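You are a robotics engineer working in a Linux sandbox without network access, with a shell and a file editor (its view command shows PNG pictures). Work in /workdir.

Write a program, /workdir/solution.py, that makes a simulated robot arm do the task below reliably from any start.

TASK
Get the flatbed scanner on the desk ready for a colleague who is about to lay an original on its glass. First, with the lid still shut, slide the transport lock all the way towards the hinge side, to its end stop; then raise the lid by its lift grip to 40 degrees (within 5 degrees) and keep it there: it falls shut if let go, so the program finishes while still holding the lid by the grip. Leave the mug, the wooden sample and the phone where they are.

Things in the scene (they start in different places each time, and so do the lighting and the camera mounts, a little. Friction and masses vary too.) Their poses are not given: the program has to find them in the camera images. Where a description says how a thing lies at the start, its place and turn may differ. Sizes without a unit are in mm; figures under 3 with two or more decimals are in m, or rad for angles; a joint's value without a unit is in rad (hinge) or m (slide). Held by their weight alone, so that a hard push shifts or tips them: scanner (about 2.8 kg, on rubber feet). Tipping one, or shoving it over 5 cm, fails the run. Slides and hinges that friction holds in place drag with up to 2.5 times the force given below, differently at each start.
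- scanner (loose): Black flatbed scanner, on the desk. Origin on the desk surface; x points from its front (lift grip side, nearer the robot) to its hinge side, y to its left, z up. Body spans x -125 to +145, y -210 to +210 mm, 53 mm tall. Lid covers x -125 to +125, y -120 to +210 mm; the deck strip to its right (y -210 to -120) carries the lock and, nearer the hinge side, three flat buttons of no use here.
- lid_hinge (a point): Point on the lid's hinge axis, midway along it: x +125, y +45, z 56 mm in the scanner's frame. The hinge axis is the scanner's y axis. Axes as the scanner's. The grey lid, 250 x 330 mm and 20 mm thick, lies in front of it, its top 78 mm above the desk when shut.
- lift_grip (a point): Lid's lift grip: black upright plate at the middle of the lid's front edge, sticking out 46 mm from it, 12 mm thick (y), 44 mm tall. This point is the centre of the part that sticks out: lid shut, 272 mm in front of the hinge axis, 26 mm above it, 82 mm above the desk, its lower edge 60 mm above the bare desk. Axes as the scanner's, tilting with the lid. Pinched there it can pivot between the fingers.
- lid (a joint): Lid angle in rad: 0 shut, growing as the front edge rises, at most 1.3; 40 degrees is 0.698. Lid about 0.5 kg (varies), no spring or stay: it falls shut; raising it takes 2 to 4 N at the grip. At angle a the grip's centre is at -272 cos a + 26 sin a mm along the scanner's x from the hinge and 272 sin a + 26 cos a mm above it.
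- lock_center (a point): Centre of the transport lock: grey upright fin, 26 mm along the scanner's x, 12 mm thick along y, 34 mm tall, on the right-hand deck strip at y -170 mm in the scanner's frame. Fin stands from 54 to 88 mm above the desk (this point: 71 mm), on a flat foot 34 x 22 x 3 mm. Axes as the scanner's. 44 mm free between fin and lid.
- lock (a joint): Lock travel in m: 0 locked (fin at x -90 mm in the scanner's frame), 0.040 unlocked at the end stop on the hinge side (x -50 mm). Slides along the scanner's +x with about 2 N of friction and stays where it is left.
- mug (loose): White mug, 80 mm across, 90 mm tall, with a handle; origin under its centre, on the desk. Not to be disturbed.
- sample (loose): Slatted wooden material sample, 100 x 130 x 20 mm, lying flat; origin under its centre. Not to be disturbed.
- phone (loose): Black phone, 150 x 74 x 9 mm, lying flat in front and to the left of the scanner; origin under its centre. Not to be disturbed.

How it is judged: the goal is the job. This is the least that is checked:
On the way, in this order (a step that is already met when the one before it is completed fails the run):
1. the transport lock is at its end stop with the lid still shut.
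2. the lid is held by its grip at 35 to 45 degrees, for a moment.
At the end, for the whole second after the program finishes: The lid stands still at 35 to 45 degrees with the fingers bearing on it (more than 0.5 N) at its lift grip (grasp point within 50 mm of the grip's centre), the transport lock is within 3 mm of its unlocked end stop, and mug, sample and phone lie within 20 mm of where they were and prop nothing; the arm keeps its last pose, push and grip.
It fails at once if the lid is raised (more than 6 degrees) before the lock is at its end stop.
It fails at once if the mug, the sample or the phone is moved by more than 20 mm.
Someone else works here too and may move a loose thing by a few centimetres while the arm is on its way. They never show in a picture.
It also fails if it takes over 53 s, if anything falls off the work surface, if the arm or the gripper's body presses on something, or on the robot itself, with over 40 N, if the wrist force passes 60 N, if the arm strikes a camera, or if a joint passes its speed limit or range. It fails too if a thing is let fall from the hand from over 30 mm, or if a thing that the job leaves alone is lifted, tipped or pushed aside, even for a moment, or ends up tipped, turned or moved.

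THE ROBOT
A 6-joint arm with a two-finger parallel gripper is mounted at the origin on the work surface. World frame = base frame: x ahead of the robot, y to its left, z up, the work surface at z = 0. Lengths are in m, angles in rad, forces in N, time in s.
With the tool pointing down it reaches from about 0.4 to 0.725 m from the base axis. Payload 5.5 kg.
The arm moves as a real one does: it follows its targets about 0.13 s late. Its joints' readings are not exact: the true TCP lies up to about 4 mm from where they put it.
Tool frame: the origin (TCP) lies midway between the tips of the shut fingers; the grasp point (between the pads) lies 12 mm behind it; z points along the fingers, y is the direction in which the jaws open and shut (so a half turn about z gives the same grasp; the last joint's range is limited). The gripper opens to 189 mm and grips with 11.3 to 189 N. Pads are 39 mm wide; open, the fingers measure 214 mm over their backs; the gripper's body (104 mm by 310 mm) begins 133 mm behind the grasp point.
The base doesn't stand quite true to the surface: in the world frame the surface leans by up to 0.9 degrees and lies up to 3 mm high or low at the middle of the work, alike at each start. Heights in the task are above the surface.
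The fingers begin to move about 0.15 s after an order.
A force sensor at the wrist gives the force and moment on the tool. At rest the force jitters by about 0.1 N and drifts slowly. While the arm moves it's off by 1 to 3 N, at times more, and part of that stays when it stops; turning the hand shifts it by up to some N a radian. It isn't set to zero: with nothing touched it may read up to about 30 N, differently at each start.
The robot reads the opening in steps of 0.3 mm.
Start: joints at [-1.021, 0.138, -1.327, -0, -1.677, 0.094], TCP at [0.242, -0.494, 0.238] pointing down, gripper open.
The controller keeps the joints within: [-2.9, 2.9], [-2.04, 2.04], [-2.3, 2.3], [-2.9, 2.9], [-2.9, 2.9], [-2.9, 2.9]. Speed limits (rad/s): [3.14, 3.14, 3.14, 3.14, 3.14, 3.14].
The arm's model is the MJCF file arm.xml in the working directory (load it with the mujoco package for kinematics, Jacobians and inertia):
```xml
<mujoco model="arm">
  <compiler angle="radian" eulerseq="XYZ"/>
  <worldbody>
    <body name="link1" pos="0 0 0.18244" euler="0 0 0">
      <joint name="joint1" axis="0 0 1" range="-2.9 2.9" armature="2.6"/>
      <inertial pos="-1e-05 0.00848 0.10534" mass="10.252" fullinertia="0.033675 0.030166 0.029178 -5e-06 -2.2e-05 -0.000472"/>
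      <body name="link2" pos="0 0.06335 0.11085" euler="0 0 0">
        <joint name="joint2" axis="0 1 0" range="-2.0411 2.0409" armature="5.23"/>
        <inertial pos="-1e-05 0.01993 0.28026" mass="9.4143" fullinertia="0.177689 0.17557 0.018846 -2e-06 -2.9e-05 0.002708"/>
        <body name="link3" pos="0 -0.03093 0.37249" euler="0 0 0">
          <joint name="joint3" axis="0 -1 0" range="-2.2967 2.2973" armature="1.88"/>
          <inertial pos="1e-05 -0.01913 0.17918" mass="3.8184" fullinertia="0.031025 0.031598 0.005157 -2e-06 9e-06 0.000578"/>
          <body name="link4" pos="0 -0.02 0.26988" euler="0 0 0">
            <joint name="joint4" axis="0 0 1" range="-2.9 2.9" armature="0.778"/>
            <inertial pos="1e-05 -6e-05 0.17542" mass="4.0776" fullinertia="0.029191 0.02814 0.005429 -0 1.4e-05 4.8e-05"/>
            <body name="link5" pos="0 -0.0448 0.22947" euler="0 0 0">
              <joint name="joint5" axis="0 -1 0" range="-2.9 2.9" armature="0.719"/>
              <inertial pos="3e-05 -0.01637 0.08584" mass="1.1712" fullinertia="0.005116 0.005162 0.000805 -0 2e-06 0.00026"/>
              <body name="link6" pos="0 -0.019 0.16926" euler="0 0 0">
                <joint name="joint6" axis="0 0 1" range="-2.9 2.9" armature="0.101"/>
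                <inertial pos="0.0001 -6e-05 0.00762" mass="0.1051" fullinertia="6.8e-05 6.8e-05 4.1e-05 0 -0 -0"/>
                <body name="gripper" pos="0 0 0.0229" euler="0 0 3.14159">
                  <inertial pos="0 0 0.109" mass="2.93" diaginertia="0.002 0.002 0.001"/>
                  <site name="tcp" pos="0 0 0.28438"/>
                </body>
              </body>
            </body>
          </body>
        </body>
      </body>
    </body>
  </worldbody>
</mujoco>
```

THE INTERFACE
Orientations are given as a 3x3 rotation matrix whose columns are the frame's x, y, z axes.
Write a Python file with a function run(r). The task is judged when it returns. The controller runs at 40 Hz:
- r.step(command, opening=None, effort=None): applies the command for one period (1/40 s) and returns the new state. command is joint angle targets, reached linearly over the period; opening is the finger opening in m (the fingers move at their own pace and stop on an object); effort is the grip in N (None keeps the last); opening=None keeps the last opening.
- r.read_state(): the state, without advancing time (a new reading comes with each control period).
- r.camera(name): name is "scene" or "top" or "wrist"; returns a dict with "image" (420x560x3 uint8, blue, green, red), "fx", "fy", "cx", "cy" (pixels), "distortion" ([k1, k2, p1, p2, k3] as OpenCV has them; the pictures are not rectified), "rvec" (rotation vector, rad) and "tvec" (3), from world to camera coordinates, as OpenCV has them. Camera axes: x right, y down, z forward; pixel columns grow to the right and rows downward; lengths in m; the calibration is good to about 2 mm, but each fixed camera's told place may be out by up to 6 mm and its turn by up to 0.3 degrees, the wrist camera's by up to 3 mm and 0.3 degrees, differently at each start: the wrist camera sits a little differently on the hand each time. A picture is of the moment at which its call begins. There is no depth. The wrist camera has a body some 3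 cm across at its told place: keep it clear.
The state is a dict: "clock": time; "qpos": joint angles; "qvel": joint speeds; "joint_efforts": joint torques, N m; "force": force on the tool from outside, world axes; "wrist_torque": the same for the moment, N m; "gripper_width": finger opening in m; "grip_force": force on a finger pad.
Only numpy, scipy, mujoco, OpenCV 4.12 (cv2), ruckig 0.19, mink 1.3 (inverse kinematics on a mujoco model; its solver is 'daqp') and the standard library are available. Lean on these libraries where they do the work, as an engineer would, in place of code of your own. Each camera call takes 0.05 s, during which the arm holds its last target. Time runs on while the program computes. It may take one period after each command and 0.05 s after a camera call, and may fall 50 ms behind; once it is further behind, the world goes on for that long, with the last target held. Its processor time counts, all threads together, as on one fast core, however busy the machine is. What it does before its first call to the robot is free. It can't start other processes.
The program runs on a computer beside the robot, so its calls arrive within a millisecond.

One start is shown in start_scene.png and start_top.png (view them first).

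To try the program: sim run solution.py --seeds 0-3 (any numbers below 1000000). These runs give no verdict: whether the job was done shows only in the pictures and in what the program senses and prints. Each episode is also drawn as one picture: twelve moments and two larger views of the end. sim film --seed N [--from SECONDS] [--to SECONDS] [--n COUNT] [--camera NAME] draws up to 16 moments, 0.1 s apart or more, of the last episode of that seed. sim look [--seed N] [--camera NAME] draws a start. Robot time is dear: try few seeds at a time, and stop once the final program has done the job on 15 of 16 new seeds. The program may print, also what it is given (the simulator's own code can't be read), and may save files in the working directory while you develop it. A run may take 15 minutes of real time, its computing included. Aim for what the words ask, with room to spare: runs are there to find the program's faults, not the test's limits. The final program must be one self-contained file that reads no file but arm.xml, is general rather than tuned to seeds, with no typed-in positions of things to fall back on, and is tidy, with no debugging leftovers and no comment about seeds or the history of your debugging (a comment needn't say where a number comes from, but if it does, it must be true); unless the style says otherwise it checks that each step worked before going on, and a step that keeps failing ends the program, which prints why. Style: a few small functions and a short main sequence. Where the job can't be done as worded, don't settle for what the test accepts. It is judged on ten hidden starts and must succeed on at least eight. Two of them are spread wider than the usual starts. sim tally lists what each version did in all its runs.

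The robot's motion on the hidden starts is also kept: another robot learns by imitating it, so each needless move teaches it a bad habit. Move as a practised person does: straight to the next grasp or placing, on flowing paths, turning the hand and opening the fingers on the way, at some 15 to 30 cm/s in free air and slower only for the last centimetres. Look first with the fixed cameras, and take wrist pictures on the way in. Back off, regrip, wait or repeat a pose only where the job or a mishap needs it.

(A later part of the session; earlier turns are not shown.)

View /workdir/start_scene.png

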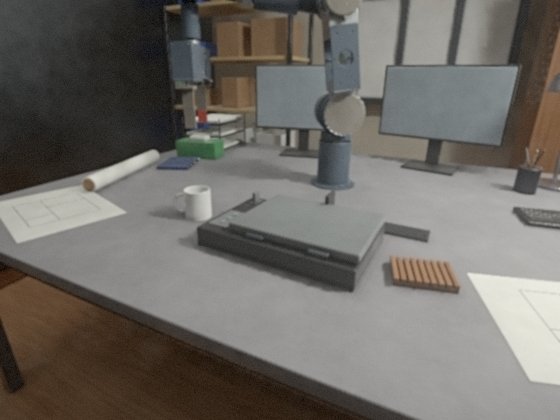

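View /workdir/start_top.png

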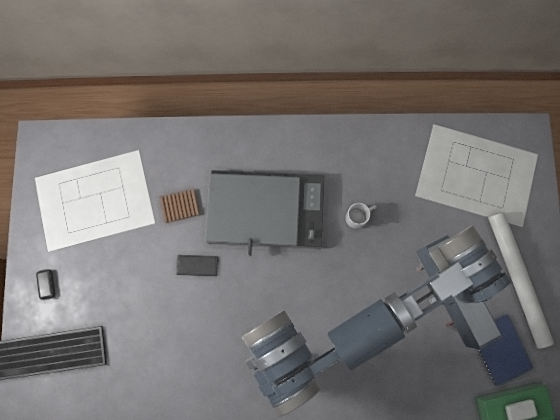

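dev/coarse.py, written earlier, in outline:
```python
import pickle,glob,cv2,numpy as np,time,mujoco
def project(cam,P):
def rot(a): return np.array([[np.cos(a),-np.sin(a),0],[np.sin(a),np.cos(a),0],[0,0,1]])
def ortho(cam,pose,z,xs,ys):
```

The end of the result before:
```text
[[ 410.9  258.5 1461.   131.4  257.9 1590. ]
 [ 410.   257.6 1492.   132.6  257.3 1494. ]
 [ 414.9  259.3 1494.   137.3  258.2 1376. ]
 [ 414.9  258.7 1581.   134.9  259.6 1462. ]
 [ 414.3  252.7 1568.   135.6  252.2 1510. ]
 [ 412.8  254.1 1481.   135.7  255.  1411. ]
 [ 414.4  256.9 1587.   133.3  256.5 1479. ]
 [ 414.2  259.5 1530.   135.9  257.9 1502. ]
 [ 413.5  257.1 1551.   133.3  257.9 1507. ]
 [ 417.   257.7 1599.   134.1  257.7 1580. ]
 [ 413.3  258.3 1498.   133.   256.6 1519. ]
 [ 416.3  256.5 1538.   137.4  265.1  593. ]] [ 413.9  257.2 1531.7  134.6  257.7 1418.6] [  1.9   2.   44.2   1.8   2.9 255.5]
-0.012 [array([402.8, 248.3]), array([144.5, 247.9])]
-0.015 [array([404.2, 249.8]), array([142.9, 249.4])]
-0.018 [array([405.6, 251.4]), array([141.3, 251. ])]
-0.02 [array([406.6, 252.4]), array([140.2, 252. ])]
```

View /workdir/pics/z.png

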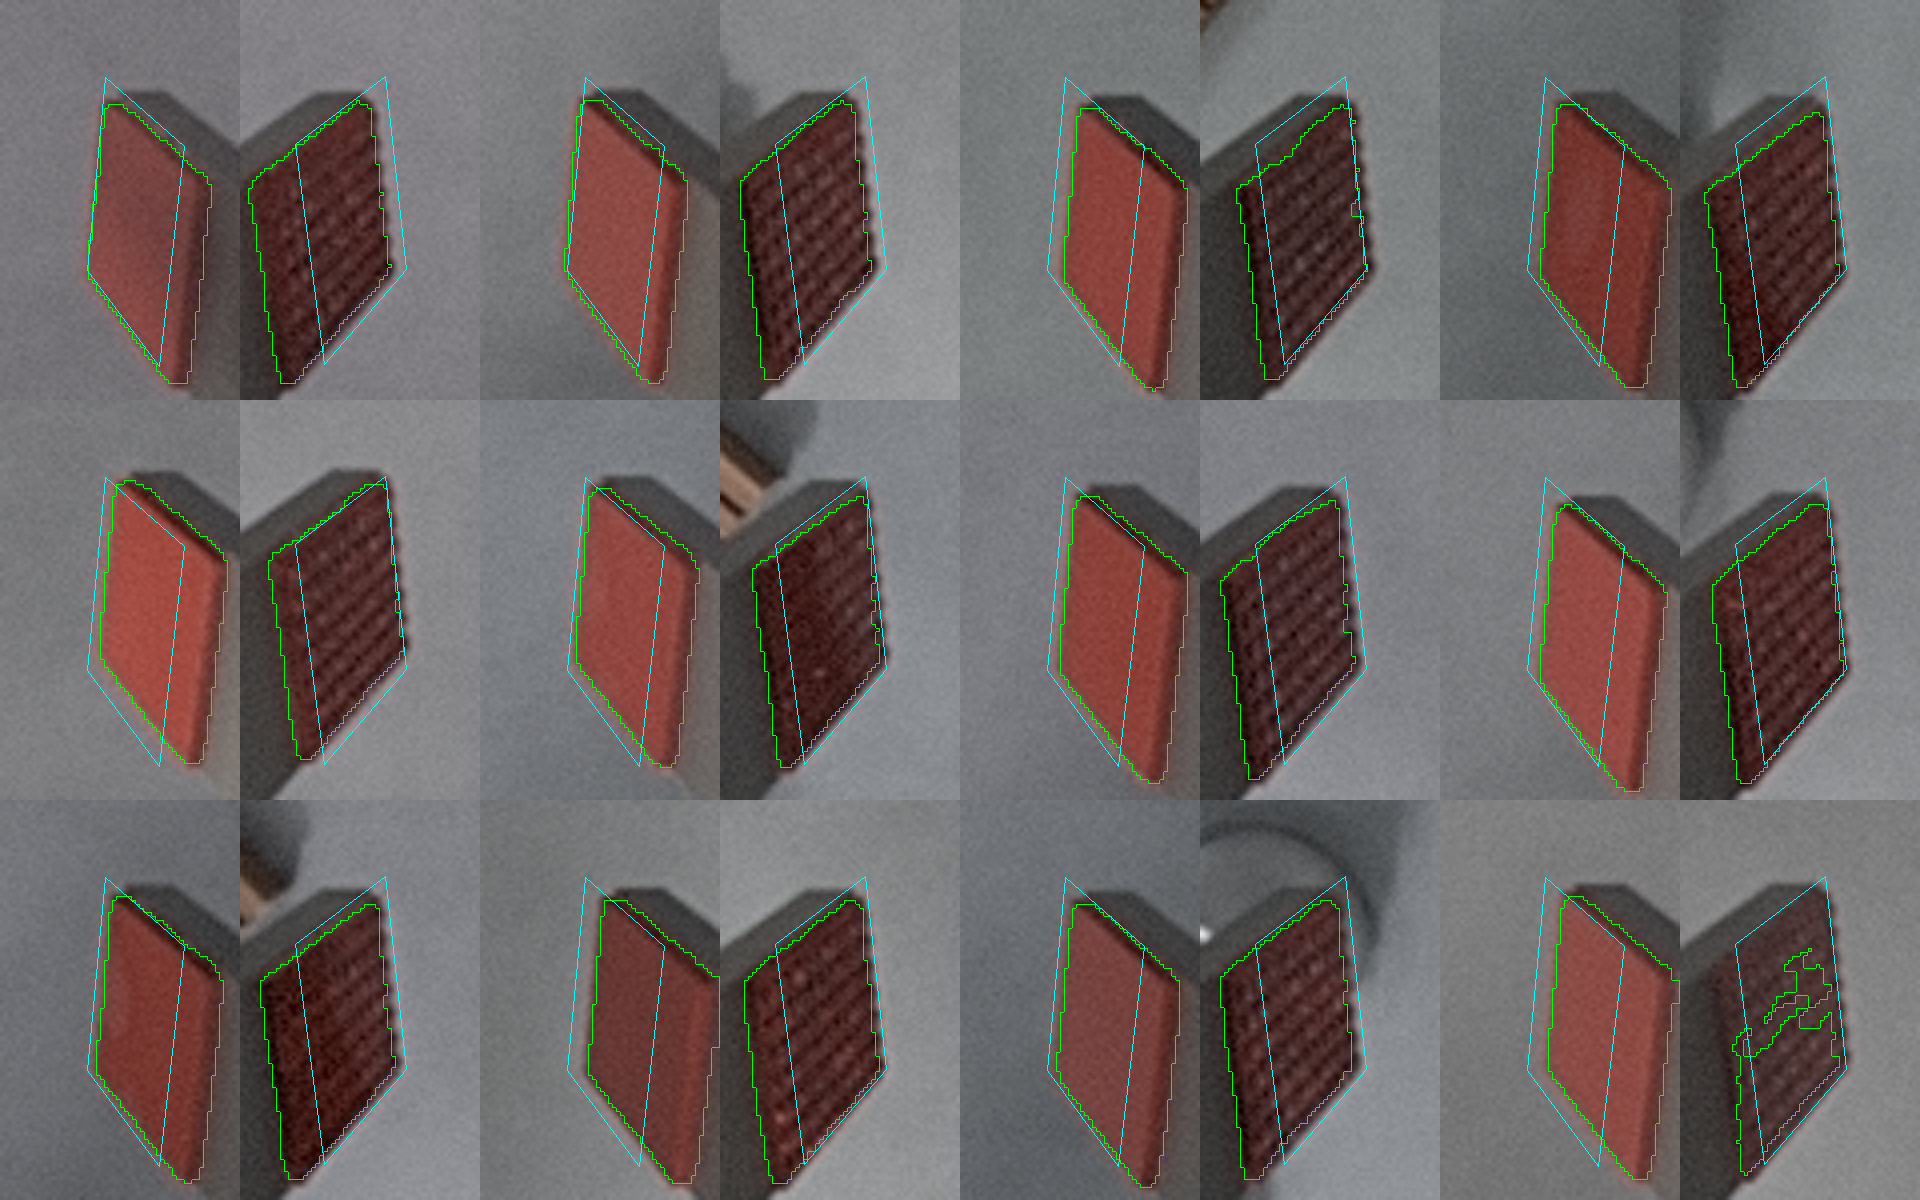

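```bash
cd /workdir; cat > dev/vis.py <<'E'
import cv2, numpy as np
from numpy.lib.stride_tricks import sliding_window_view
from scipy.optimize import least_squares
from scipy.spatial.transform import Rotation

# Boxes in the scanner's frame: low corner, high corner (mm), and whether the box looks
# lighter (1) or darker (-1) than what surrounds it, or either (0).
BOXES = {
    "body": ((-125, -210, 4), (145, 210, 53), -1),
    "lid": ((-125, -120, 58), (125, 210, 78), 0),
    "grip": ((-170, 39, 60), (-116, 51, 104), -1),
    "panel": ((15, -195, 53), (115, -135, 54), 1),
}

def rot_z(a):
    return Rotation.from_rotvec([0, 0, a]).as_matrix()

def to_world(pose, points):
    return np.asarray(points) @ rot_z(pose[3]).T + pose[:3]

def project(cam, points):
    c = points @ cv2.Rodrigues(cam["rvec"])[0].T + cam["tvec"]
    xy = c[..., :2] / c[..., 2:]
    k1, k2, _, _, k3 = cam["distortion"]
    r2 = np.minimum((xy ** 2).sum(-1, keepdims=True), 1.5)
    return xy * (1 + r2 * (k1 + r2 * (k2 + r2 * k3))) * [cam["fx"], cam["fy"]] + [cam["cx"], cam["cy"]]

def sample(image, pixels):
    pixels = pixels.astype(np.float32)
    return cv2.remap(image, pixels[..., 0], pixels[..., 1], cv2.INTER_LINEAR, borderMode=cv2.BORDER_REPLICATE)

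def outline(cam, pose, spacing=0.008):
    eye = (-cv2.Rodrigues(cam["rvec"])[0].T @ cam["tvec"] - pose[:3]) @ rot_z(pose[3])
    rows=[];names=[]
    for name,(lo,hi,tone) in BOXES.items():
        lo,hi=np.array(lo)/1000,np.array(hi)/1000
        for axis in (0,1):
            for side,at in ((-1,lo[axis]),(1,hi[axis])):
                facing=side*(eye[axis]-at)>0
                z=lo[2] if facing and name!='lid' else hi[2]
                along=np.arange(lo[1-axis]+.005,hi[1-axis]-.004,spacing)
                row=np.zeros((len(along),7));row[:,axis]=at;row[:,1-axis]=along;row[:,2]=z;row[:,3+axis]=side
                row[:,6]=1 if name=='lid' and (axis,side) in((0,1),(1,-1)) else tone
                rows.append(row);names+=[f"{name}{'xy'[axis]}{side:+d}{'f' if facing else ''}"]*len(along)
    rows=np.vstack(rows);P=rows[:,:3]
    keep=np.ones(len(P),bool)
    for lo,hi,_ in BOXES.values():
        t=(np.array([lo,hi])[:,None]/1000-P)/(eye-P)
        keep&=np.maximum(t.min(0).max(1),1e-3)>=t.max(0).min(1)
    uv=project(cam,to_world(pose,P))
    keep&=cam['clear'][np.clip(uv[:,1],0,419).astype(int),np.clip(uv[:,0],0,559).astype(int)]>0
    return P[keep],rows[keep,3:6],rows[keep,6],np.array(names)[keep]

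def prep(cam,wrist):
    cam=dict(cam)
    cam['shade']=cv2.GaussianBlur(np.log(cam['image'].astype(np.float32).mean(2)+10),(0,0),.8)
    m=np.zeros((420,560),np.uint8);m[4:-4,4:-4]=1
    if wrist: m[295:]=0;m[212:,160:390]=0
    cam['clear']=m
    return cam

def refine(cam,pose,free=4,dbg=None):
    pose=np.array(pose,float)
    for reach in (6,3,2):
        P,N,tone,names=outline(cam,pose)
        uv=project(cam,to_world(pose,P))
        tang=project(cam,to_world(pose,P+1e-3*np.cross(N,[0,0,1])))-uv
        tang/=np.linalg.norm(tang,axis=1,keepdims=True)
        n=tang[:,::-1]*[1,-1]
        n*=np.sign(((project(cam,to_world(pose,P+1e-3*N))-uv)*n).sum(1,keepdims=True))
        s=np.arange(-reach,reach+.01,.25)
        at=uv[:,None]+s[:,None]*n[:,None]
        drop=sum(sample(cam['shade'],at-n[:,None]*.7+k*tang[:,None])-sample(cam['shade'],at+n[:,None]*.7+k*tang[:,None]) for k in(-1.5,0,1.5))/3
        drop=np.where(tone[:,None]==0,abs(drop),tone[:,None]*drop)
        k=drop.argmax(1);strength=drop.max(1)
        good=(strength>.025)&(k>0)&(k<len(s)-1)
        target=uv+s[k,None]*n
        w=np.sqrt(np.clip(strength,0,.12)/.12)*good
        def res(p): return np.r_[w*((project(cam,to_world(p,P))-target)*n).sum(1),p[2]/.004]
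        pose=least_squares(res,pose,loss='cauchy',f_scale=.7,x_scale=[1,1,1,5],max_nfev=6).x
    e=((target-project(cam,to_world(pose,P)))*n).sum(1)
    if dbg is not None: dbg.update(P=P,e=e,good=good,names=names,target=target,strength=strength,uv=project(cam,to_world(pose,P)))
    return pose
E
cat > dev/t1.py <<'E'
import sys;sys.path.insert(0,'dev')
import pickle,glob,time,collections
from vis import *
import coarse
np.set_printoptions(precision=1,suppress=True,linewidth=150)
stat=collections.defaultdict(list)
for k,f in enumerate(sorted(glob.glob('data/w_*.pkl'))):
    d=pickle.load(open(f,'rb'));_,x,y,a=coarse.coarse(d['top']);pose=refine(prep(d['top'],0),[x,y,0,a]);print('top',pose*1000)
    print('scene',refine(prep(d['scene'],0),pose)*1000)
    ims=[]
    pose=refine(prep(d['pics'][1][1],1),pose);pose=refine(prep(d['pics'][1][1],1),pose)
    for s,c in d['pics']:
        g={};t=time.process_time();p=refine(prep(c,1),pose,dbg=g);t=time.process_time()-t
        print(p*1000,to_world(p,[-.09,-.17,.07])*1000,to_world(p,[-.147,.045,.08])*1000,len(g['e']),(g['good']&(abs(g['e'])<1)).mean().round(2),round(t,3))
        for nm in set(g['names']):
            m=(g['names']==nm)&g['good']
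            if m.sum()>2: stat[nm].append((np.median(g['e'][m]),np.median(g['strength'][m])))
        im=cv2.resize(c['image'][:260],None,fx=1.6,fy=1.6)
        for u,t_,gd in zip(g['uv'],g['target'],g['good']):
            cv2.circle(im,tuple(((u+.5)*1.6).astype(int)),1,(0,255,0) if gd else (0,0,255),-1)
        ims.append(im)
    cv2.imwrite(f'pics/w{k}.png',np.vstack([np.hstack([ims[i],ims[j]]) for i,j in((0,1),(3,5),(7,9))]))
for nm in sorted(stat): a=np.array(stat[nm]);print(nm,len(a),a[:,0].mean().round(2),a[:,0].std().round(2),a[:,1].mean().round(2))
E
python3 dev/t1.py
```

View /workdir/pics/w2.png

```text
top [ 552.6   11.9  -14.8 -232.5]
scene [ 567.4   14.2    1.7 -222. ]
[ 544.6   13.3   -3.  -222.8] [ 419.3 -132.6   67. ] [411.2  89.7  77. ] 148 0.64 0.04
[ 543.4   17.8  -10.9 -211.6] [ 419.7 -129.5   59.1] [409.1  92.6  69.1] 121 0.71 0.038
[ 542.2   11.9  -16.  -214.4] [ 418. -135.   54.] [408.1  87.2  64. ] 119 0.73 0.035
[ 543.5   16.4  -12.6 -213.3] [ 419.6 -130.7   57.4] [409.4  91.5  67.4] 119 0.61 0.036
[ 543.5   16.4  -11.4 -213. ] [ 419.6 -130.7   58.6] [409.4  91.5  68.6] 112 0.59 0.035
[ 543.6   16.2   -9.6 -214.1] [ 419.5 -130.8   60.4] [409.5  91.4  70.4] 95 0.62 0.032
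[ 544.1   16.   -11.6 -211.9] [ 420.4 -131.3   58.4] [409.9  90.9  68.4] 106 0.53 0.031
[ 545.2   17.2  -13.1 -212. ] [ 421.4 -130.1   56.9] [410.9  92.1  66.9] 114 0.45 0.036
[ 546.9   19.   -10.9 -212.9] [ 423.  -128.1   59.1] [412.7  94.1  69.1] 136 0.49 0.032
[ 546.7   17.4  -14.4 -212.1] [ 422.9 -129.9   55.6] [412.5  92.3  65.6] 137 0.55 0.034
[ 546.7   17.9  -14.3 -211.7] [ 422.9 -129.4   55.7] [412.4  92.8  65.7] 135 0.55 0.032
[ 546.7   18.   -12.6 -211.5] [ 423.  -129.3   57.4] [412.4  92.9  67.4] 128 0.54 0.033
top [575.5 156.5 -15.6 148.9]
scene [574.1 142.8  -8.7 158.8]
[579.2 149.6 -20.2 167.4] [518.8 -33.   49.8] [426.8 169.5  59.8] 129 0.67 0.032
[574.5 149.1 -18.4 163. ] [513.3 -33.3  51.6] [422.2 169.7  61.6] 121 0.77 0.037
[578.6 144.4  -2.  162.3] [517.2 -37.9  68. ] [426.2 165.1  78. ] 115 0.77 0.034
[576.4 145.2 -13.6 160.6] [514.7 -37.   56.4] [424.1 166.1  66.4] 119 0.55 0.034
[576.  145.9 -14.2 163.5] [514.8 -36.5  55.8] [423.6 166.4  65.8] 111 0.58 0.032
[576.1 146.  -12.4 162.5] [514.8 -36.3  57.6] [423.7 166.6  67.6] 101 0.56 0.032
[576.7 147.2 -13.4 164.3] [515.7 -35.3  56.6] [424.3 167.5  66.6] 110 0.49 0.03
[577.3 150.2 -14.8 164.9] [516.4 -32.3  55.2] [424.9 170.4  65.2] 114 0.52 0.033
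[578.5 148.3 -15.2 164.9] [517.6 -34.1  54.8] [426.1 168.6  64.8] 134 0.4 0.032
[579.7 151.9 -11.2 167.2] [519.2 -30.7  58.8] [427.2 171.8  68.8] 137 0.41 0.028
[578.7 151.3 -15.5 166. ] [518.  -31.3  54.5] [426.3 171.4  64.5] 134 0.41 0.029
[578.9 150.7 -13.4 165. ] [518.1 -31.8  56.6] [426.5 170.9  66.6] 125 0.46 0.029
top [ 589.3  -30.3   -5.3 -209.8]
scene [ 567.8  -34.9  -13.9 -202.8]
[ 595.7  -36.7    0.8 -206.5] [ 472.7 -184.7   70.8] [461.   37.4  80.8] 118 0.32 0.038
[ 593.   -30.2  -10.1 -193.1] [ 472.  -179.8   59.9] [457.4  42.1  69.9] 116 0.51 0.039
[ 589.9  -34.8  -17.  -202.6] [ 467.5 -183.2   53. ] [454.9  38.9  63. ] 118 0.52 0.034
[ 589.9  -36.2  -13.4 -200.8] [ 467.8 -184.8   56.6] [454.8  37.2  66.6] 115 0.5 0.033
[ 591.7  -30.4  -11.7 -190.3] [ 471.2 -180.3   58.3] [455.9  41.6  68.3] 107 0.39 0.03
[ 590.7  -30.6   -8.1 -197.3] [ 469.1 -179.7   61.9] [455.3  42.3  71.9] 98 0.41 0.033
[ 591.4  -31.2  -10.8 -193.8] [ 470.4 -180.7   59.2] [455.8  41.3  69.2] 105 0.34 0.034
[ 595.4  -34.3  -10.7 -195.9] [ 474.  -183.5   59.3] [460.   38.5  69.3] 111 0.27 0.035
[ 595.4  -30.    -4.5 -184.9] [ 475.7 -180.6   65.5] [459.2  41.2  75.5] 131 0.24 0.039
[ 594.9  -34.2   -2.1 -188.9] [ 474.5 -184.2   67.9] [458.9  37.6  77.9] 134 0.34 0.039
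[ 594.1  -32.2   -6.  -177.4] [ 475.5 -183.6   64. ] [457.3  38.1  74. ] 131 0.22 0.033
[ 593.6  -30.1   -9.4 -183.8] [ 474.1 -180.8   60.6] [457.3  41.   70.6] 124 0.06 0.025
bodyx+1 1 -0.06 0.0 0.39
bodyx-1 34 0.1 0.75 0.25
bodyx-1f 1 -0.24 0.0 0.23
bodyy-1 18 0.36 0.92 0.1
bodyy-1f 7 -0.01 0.22 0.18
gripy+1 15 0.11 1.37 0.3
gripy-1 2 -0.63 0.14 0.49
gripy-1f 2 -0.08 0.08 0.13
lidx-1 32 -0.03 0.34 0.17
lidx-1f 1 0.18 0.0 0.2
lidy+1 11 0.13 0.34 0.1
lidy-1 2 0.37 0.32 0.28
lidy-1f 20 0.07 0.37 0.24
panelx-1f 21 0.28 0.39 0.27
panely+1 13 0.14 1.02 0.17
panely+1f 3 0.2 0.19 0.06
panely-1 1 2.6 0.0 0.31
panely-1f 3 0.93 0.59 0.28
```

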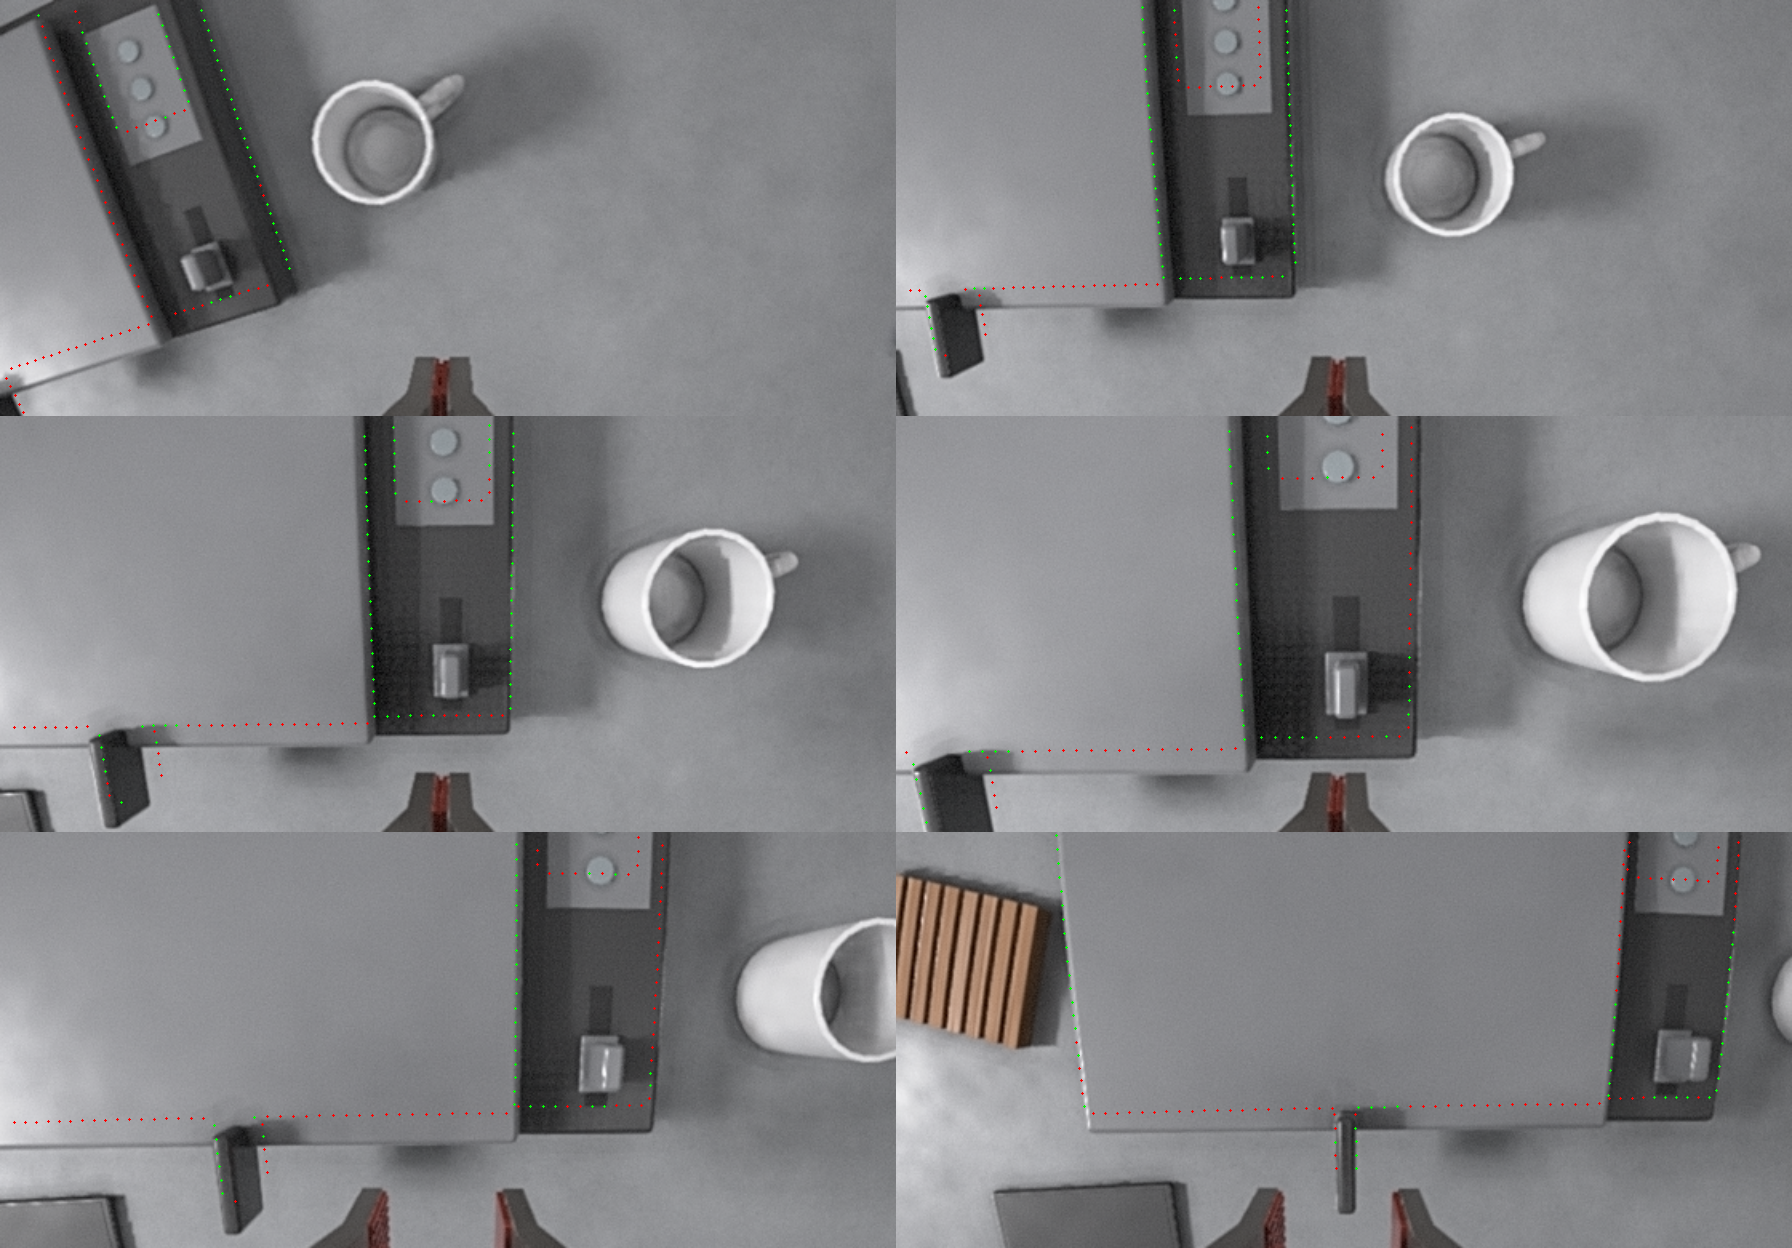

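```bash
cd /workdir; cat >> dev/vis.py <<'E'

def search(cam,pose,span,turn,cell):
    P,N,tone,_=outline(cam,pose,0.012)
    R=rot_z(pose[3]);eye=(-cv2.Rodrigues(cam["rvec"])[0].T @ cam["tvec"] - pose[:3]) @ R
    flat=(P+(eye-P)*((.06-P[:,2])/(eye[2]-P[:,2]))[:,None])[:,:2]
    n=int(span/cell);half=n+int(.33/cell)
    u=np.arange(-half,half+1)*cell
    grid=np.stack(np.meshgrid(u,u,[.06],indexing='ij'),-1)[:,:,0]
    uv=project(cam,to_world(pose,grid))
    pix=cam['fx']*cell/eye[2]
    plan=sample(cv2.GaussianBlur(cam['shade'],(0,0),.4*pix),uv)
    seen=sample(cam['clear'],uv)
    slope=[sliding_window_view(np.tanh(np.gradient(plan,axis=a)/.06)*seen,(2*n+1,2*n+1)) for a in(0,1)]
    best=(-1e9,)
    for a in np.arange(-turn,turn+1e-6,cell/.15):
        i,j=(np.rint(flat@rot_z(a)[:2,:2].T/cell).astype(int)+half-n).T
        nx,ny=(N@rot_z(a).T).T[:2,:,None,None].astype(np.float32)
        drop=-(nx*slope[0][i,j]+ny*slope[1][i,j])
        score=np.tensordot(tone.astype(np.float32),drop,1)+.5*abs(drop[tone==0]).sum(0)
        k=np.unravel_index(score.argmax(),score.shape)
        best=max(best,(score[k]/len(P),(k[0]-n)*cell,(k[1]-n)*cell,a))
    return np.r_[to_world(pose,[best[1],best[2],0]),pose[3]+best[3]],best[0]
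E
sed -i 's/^    pose=refine(prep(d\[.pics.\]\[1\]\[1\],1),pose);pose=.*/    pose[2]=0/; s/p=refine(prep(c,1),pose,dbg=g)/cc=prep(c,1);p0,sc=search(cc,pose,.06,.2,.003);p=refine(cc,p0,dbg=g)/; s/round(t,3))/round(t,3),round(sc,2))/' dev/t1.py; python3 dev/t1.py
```

View /workdir/pics/w2.png

```text
top [ 552.6   11.9  -14.8 -232.5]
scene [ 567.4   14.2    1.7 -222. ]
[ 544.8   13.3   -2.9 -223.7] [ 419.3 -132.5   67.1] [411.4  89.8  77.1] 147 0.65 0.063 0.9
[ 543.3    6.5    0.7 -213.2] [ 419.4 -140.6   70.7] [409.2  81.6  80.7] 119 0.71 0.049 0.71
[ 542.2   11.9  -16.  -214.6] [ 418.1 -135.1   54. ] [408.2  87.2  64. ] 119 0.72 0.064 0.76
[ 542.7   10.9  -12.5 -216.7] [ 418.3 -135.8   57.5] [408.8  86.4  67.5] 120 0.74 0.06 0.76
[ 542.5   10.8  -12.2 -215.8] [ 418.2 -136.    57.8] [408.6  86.3  67.8] 112 0.78 0.053 0.74
[ 542.    10.9  -11.5 -212.4] [ 418.2 -136.3   58.5] [407.8  85.9  68.5] 95 0.8 0.053 0.71
[ 544.8   10.8   -4.7 -213.4] [ 420.9 -136.3   65.3] [410.7  85.9  75.3] 104 0.69 0.057 0.76
[ 546.     9.7   -6.6 -219.5] [ 421.2 -136.7   63.4] [412.3  85.6  73.4] 114 0.65 0.05 0.71
[ 547.4   12.    -1.1 -212.5] [ 423.6 -135.2   68.9] [413.2  87.   78.9] 132 0.7 0.055 0.65
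[ 547.6   11.5   -2.9 -212.7] [ 423.8 -135.7   67.1] [413.5  86.5  77.1] 135 0.77 0.056 0.66
[ 547.7   11.5   -2.6 -212.1] [ 423.9 -135.8   67.4] [413.4  86.4  77.4] 131 0.76 0.058 0.64
[ 547.9   11.1   -0.8 -211.9] [ 424.2 -136.1   69.2] [413.6  86.   79.2] 117 0.69 0.054 0.62
top [575.5 156.5 -15.6 148.9]
scene [574.1 142.8  -8.7 158.8]
[570.1 138.1   7.9 166.5] [509.5 -44.5  77.9] [417.6 158.1  87.9] 123 0.85 0.053 0.78
[578.4 143.8  -1.4 158.7] [516.4 -38.3  68.6] [426.1 165.   78.6] 116 0.59 0.05 0.79
[578.7 144.4  -2.  162.4] [517.3 -37.9  68. ] [426.3 165.   78. ] 115 0.77 0.053 0.8
[578.9 144.5  -2.5 162.4] [517.6 -37.8  67.5] [426.6 165.2  77.5] 114 0.75 0.054 0.79
[579.  144.7  -2.  162.6] [517.7 -37.7  68. ] [426.7 165.3  78. ] 106 0.77 0.053 0.79
[579.  144.8  -1.4 162.6] [517.8 -37.5  68.6] [426.7 165.4  78.6] 98 0.79 0.05 0.82
[579.6 144.8  -2.3 163.8] [518.6 -37.6  67.7] [427.3 165.2  77.7] 105 0.79 0.054 0.75
[580.2 145.   -2.8 164.5] [519.3 -37.5  67.2] [427.9 165.3  77.2] 109 0.82 0.058 0.75
[581.3 146.3  -0.8 165.7] [520.6 -36.2  69.2] [428.9 166.4  79.2] 132 0.75 0.057 0.66
[582.  146.6  -0.9 166.3] [521.4 -36.   69.1] [429.6 166.6  79.1] 135 0.55 0.052 0.59
[582.1 146.4  -0.3 166.9] [521.6 -36.2  69.7] [429.7 166.3  79.7] 129 0.72 0.054 0.6
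[582.1 146.2   0.4 165. ] [521.2 -36.3  70.4] [429.7 166.4  80.4] 108 0.78 0.055 0.49
top [ 589.3  -30.3   -5.3 -209.8]
scene [ 567.8  -34.9  -13.9 -202.8]
[ 578.7  -30.    -6.  -210.2] [ 455.2 -177.5   64. ] [444.3  44.7  74. ] 142 0.53 0.055 0.91
[ 576.9  -38.4   -0.5 -198.7] [ 455.1 -187.3   69.5] [441.7  34.7  79.5] 121 0.73 0.049 0.77
[ 575.2  -31.7  -17.3 -198.1] [ 453.5 -180.6   52.7] [439.9  41.4  62.7] 127 0.77 0.051 0.78
[ 578.6  -34.1   -0.6 -229.7] [ 452.2 -179.1   69.4] [445.7  43.2  79.4] 120 0.48 0.052 0.78
[ 578.7  -34.    -0.7 -231.3] [ 452.1 -178.9   69.3] [445.9  43.5  79.3] 106 0.47 0.051 0.74
[ 577.1  -34.    -4.8 -219.8] [ 452.2 -180.3   65.2] [443.5  42.   75.2] 86 0.48 0.05 0.69
[ 576.4  -32.6   -9.3 -198.2] [ 454.7 -181.6   60.7] [441.1  40.4  70.7] 113 0.72 0.055 0.79
[ 578.1  -33.7   -6.2 -198.2] [ 456.3 -182.6   63.8] [442.8  39.4  73.8] 115 0.8 0.051 0.73
[ 580.5  -30.7   -0.2 -197.6] [ 458.8 -179.7   69.8] [445.2  42.3  79.8] 137 0.66 0.057 0.66
[ 580.4  -32.1   -1.4 -197.4] [ 458.8 -181.2   68.6] [445.   40.8  78.6] 139 0.82 0.055 0.66
[ 579.5  -33.7   -4.7 -197.7] [ 457.9 -182.7   65.3] [444.2  39.3  75.3] 137 0.76 0.053 0.61
[ 580.5  -32.    -0.6 -197.3] [ 458.9 -181.    69.4] [445.2  41.   79.4] 121 0.69 0.054 0.6
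bodyx+1 2 -0.53 0.41 0.4
bodyx-1 32 0.15 0.57 0.34
bodyx-1f 1 0.25 0.0 0.06
bodyy-1 29 -0.4 0.5 0.27
bodyy-1f 6 0.11 0.23 0.13
gripy+1 22 0.02 0.93 0.22
gripy-1 5 -0.15 0.43 0.26
gripy-1f 5 -0.62 0.49 0.32
lidx+1 1 0.15 0.0 0.34
lidx-1 35 -0.06 0.26 0.16
lidx-1f 1 -0.99 0.0 0.07
lidy+1 12 0.18 0.2 0.08
lidy-1 16 0.56 0.38 0.34
lidy-1f 20 0.01 0.29 0.31
panelx+1 1 -2.19 0.0 0.33
panelx-1f 10 0.33 0.45 0.29
panely+1 15 -0.05 0.83 0.25
panely+1f 2 -1.34 0.38 0.15
panely-1 3 0.52 0.34 0.32
panely-1f 5 -0.25 1.23 0.26
```

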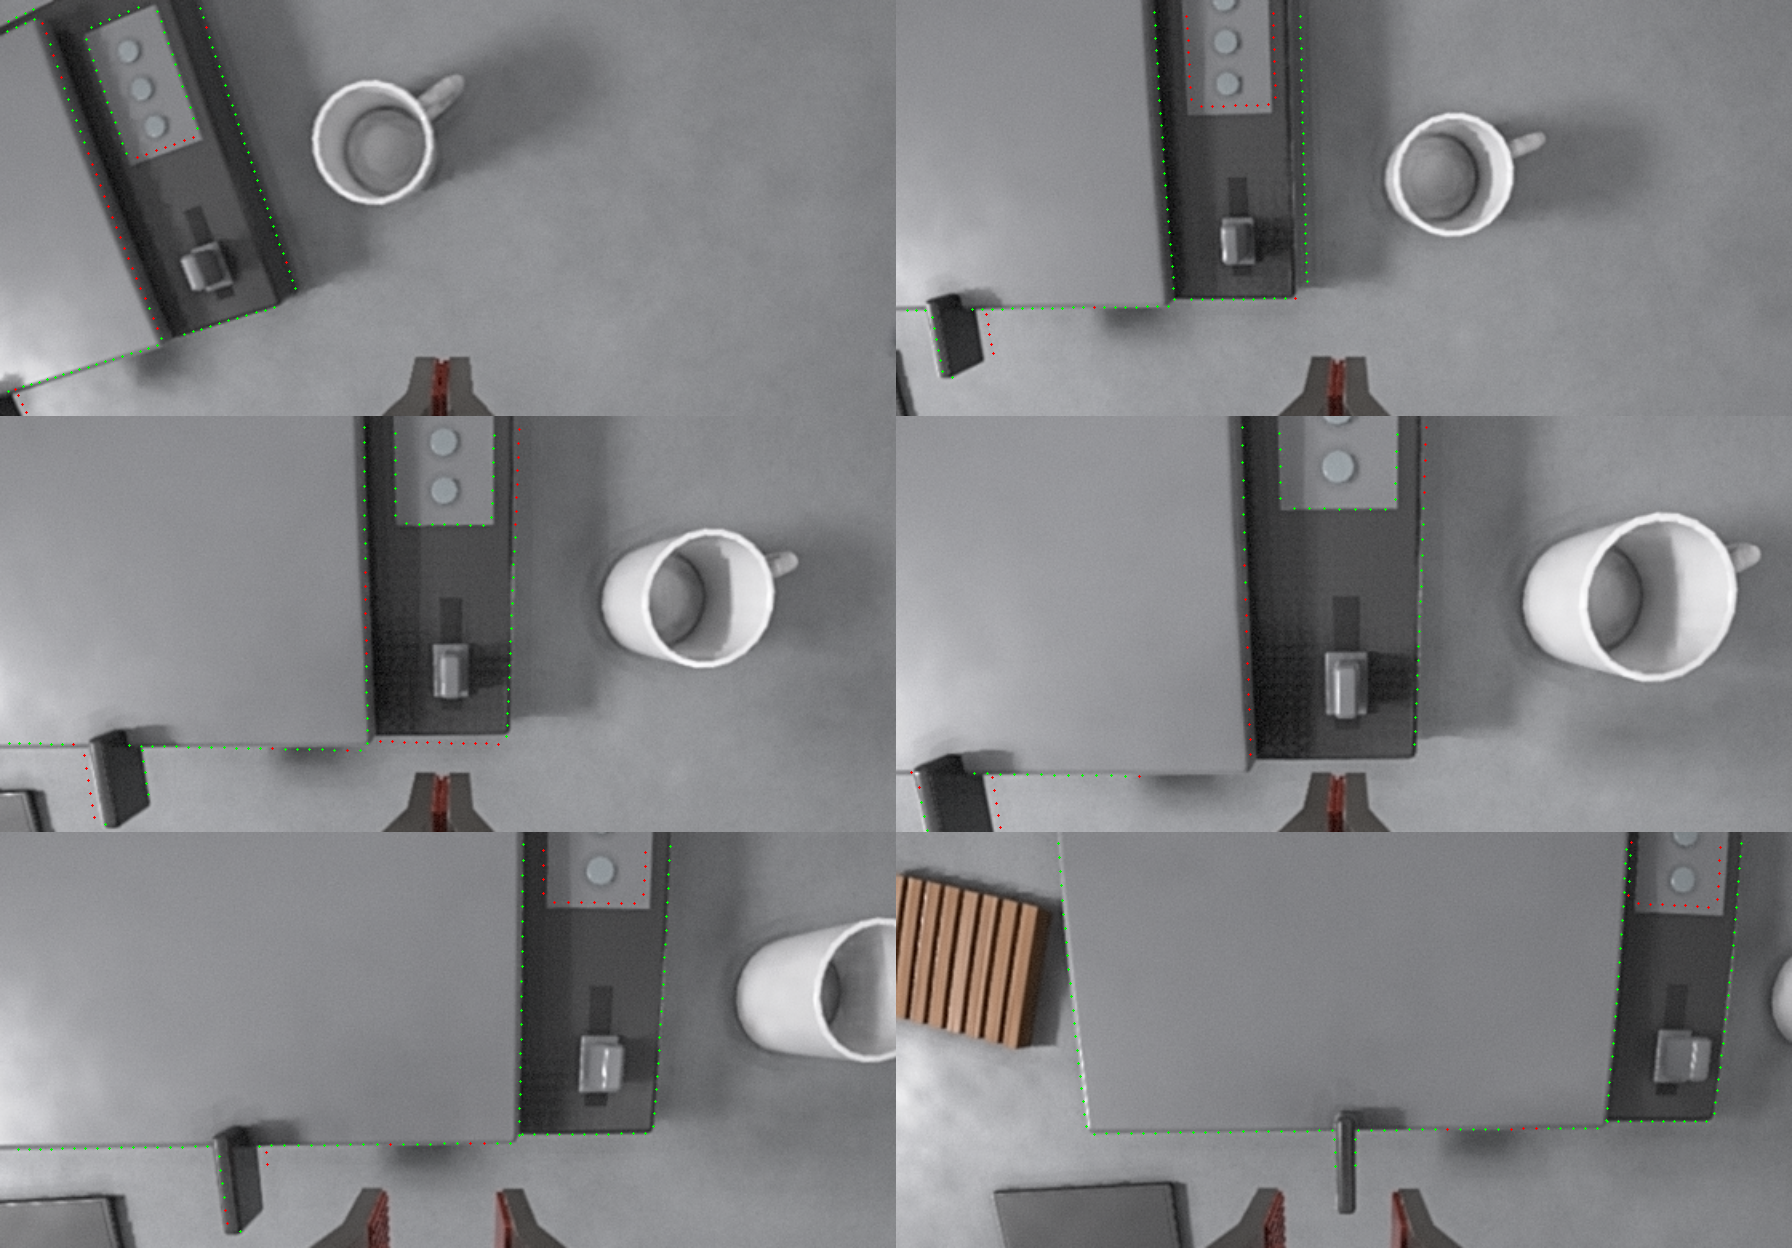

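```bash
cd /workdir; cat > dev/t2.py <<'E'
import sys;sys.path.insert(0,'dev')
import pickle,glob
from vis import *
poses=[[.5430,.0105,-.003,-.213],[.579,.1447,-.002,.1626],[.5765,-.0335,-.003,-.198]]
out=[]
for pose,f in zip(poses,sorted(glob.glob('data/w_*.pkl'))):
    d=pickle.load(open(f,'rb'));c=d['pics'][3][1]
    xs=np.arange(.06,-.14,-.00025);ys=np.arange(-.1,-.23,-.00025)
    g=np.stack(np.meshgrid(xs,ys,[.0535],indexing='ij'),-1)[:,:,0]
    im=np.clip(sample(c['image'],project(c,to_world(np.array(pose),g)))*1.6,0,255).astype(np.uint8)
    for x in(-125,-107,-73,-33,10):cv2.line(im,(0,(60-x)*4),(60,(60-x)*4),(0,255,0));cv2.line(im,(400,(60-x)*4),(520,(60-x)*4),(0,255,0))
    for y in(-120,-137,-159,-170,-181,-197,-210):
        for r0 in(150,500,730):cv2.line(im,((-100-y)*4,r0),((-100-y)*4,r0+30),(0,255,255))
    out.append(im)
cv2.imwrite('pics/z.png',np.hstack(out))
E
python3 dev/t2.py
```

View /workdir/pics/z.png

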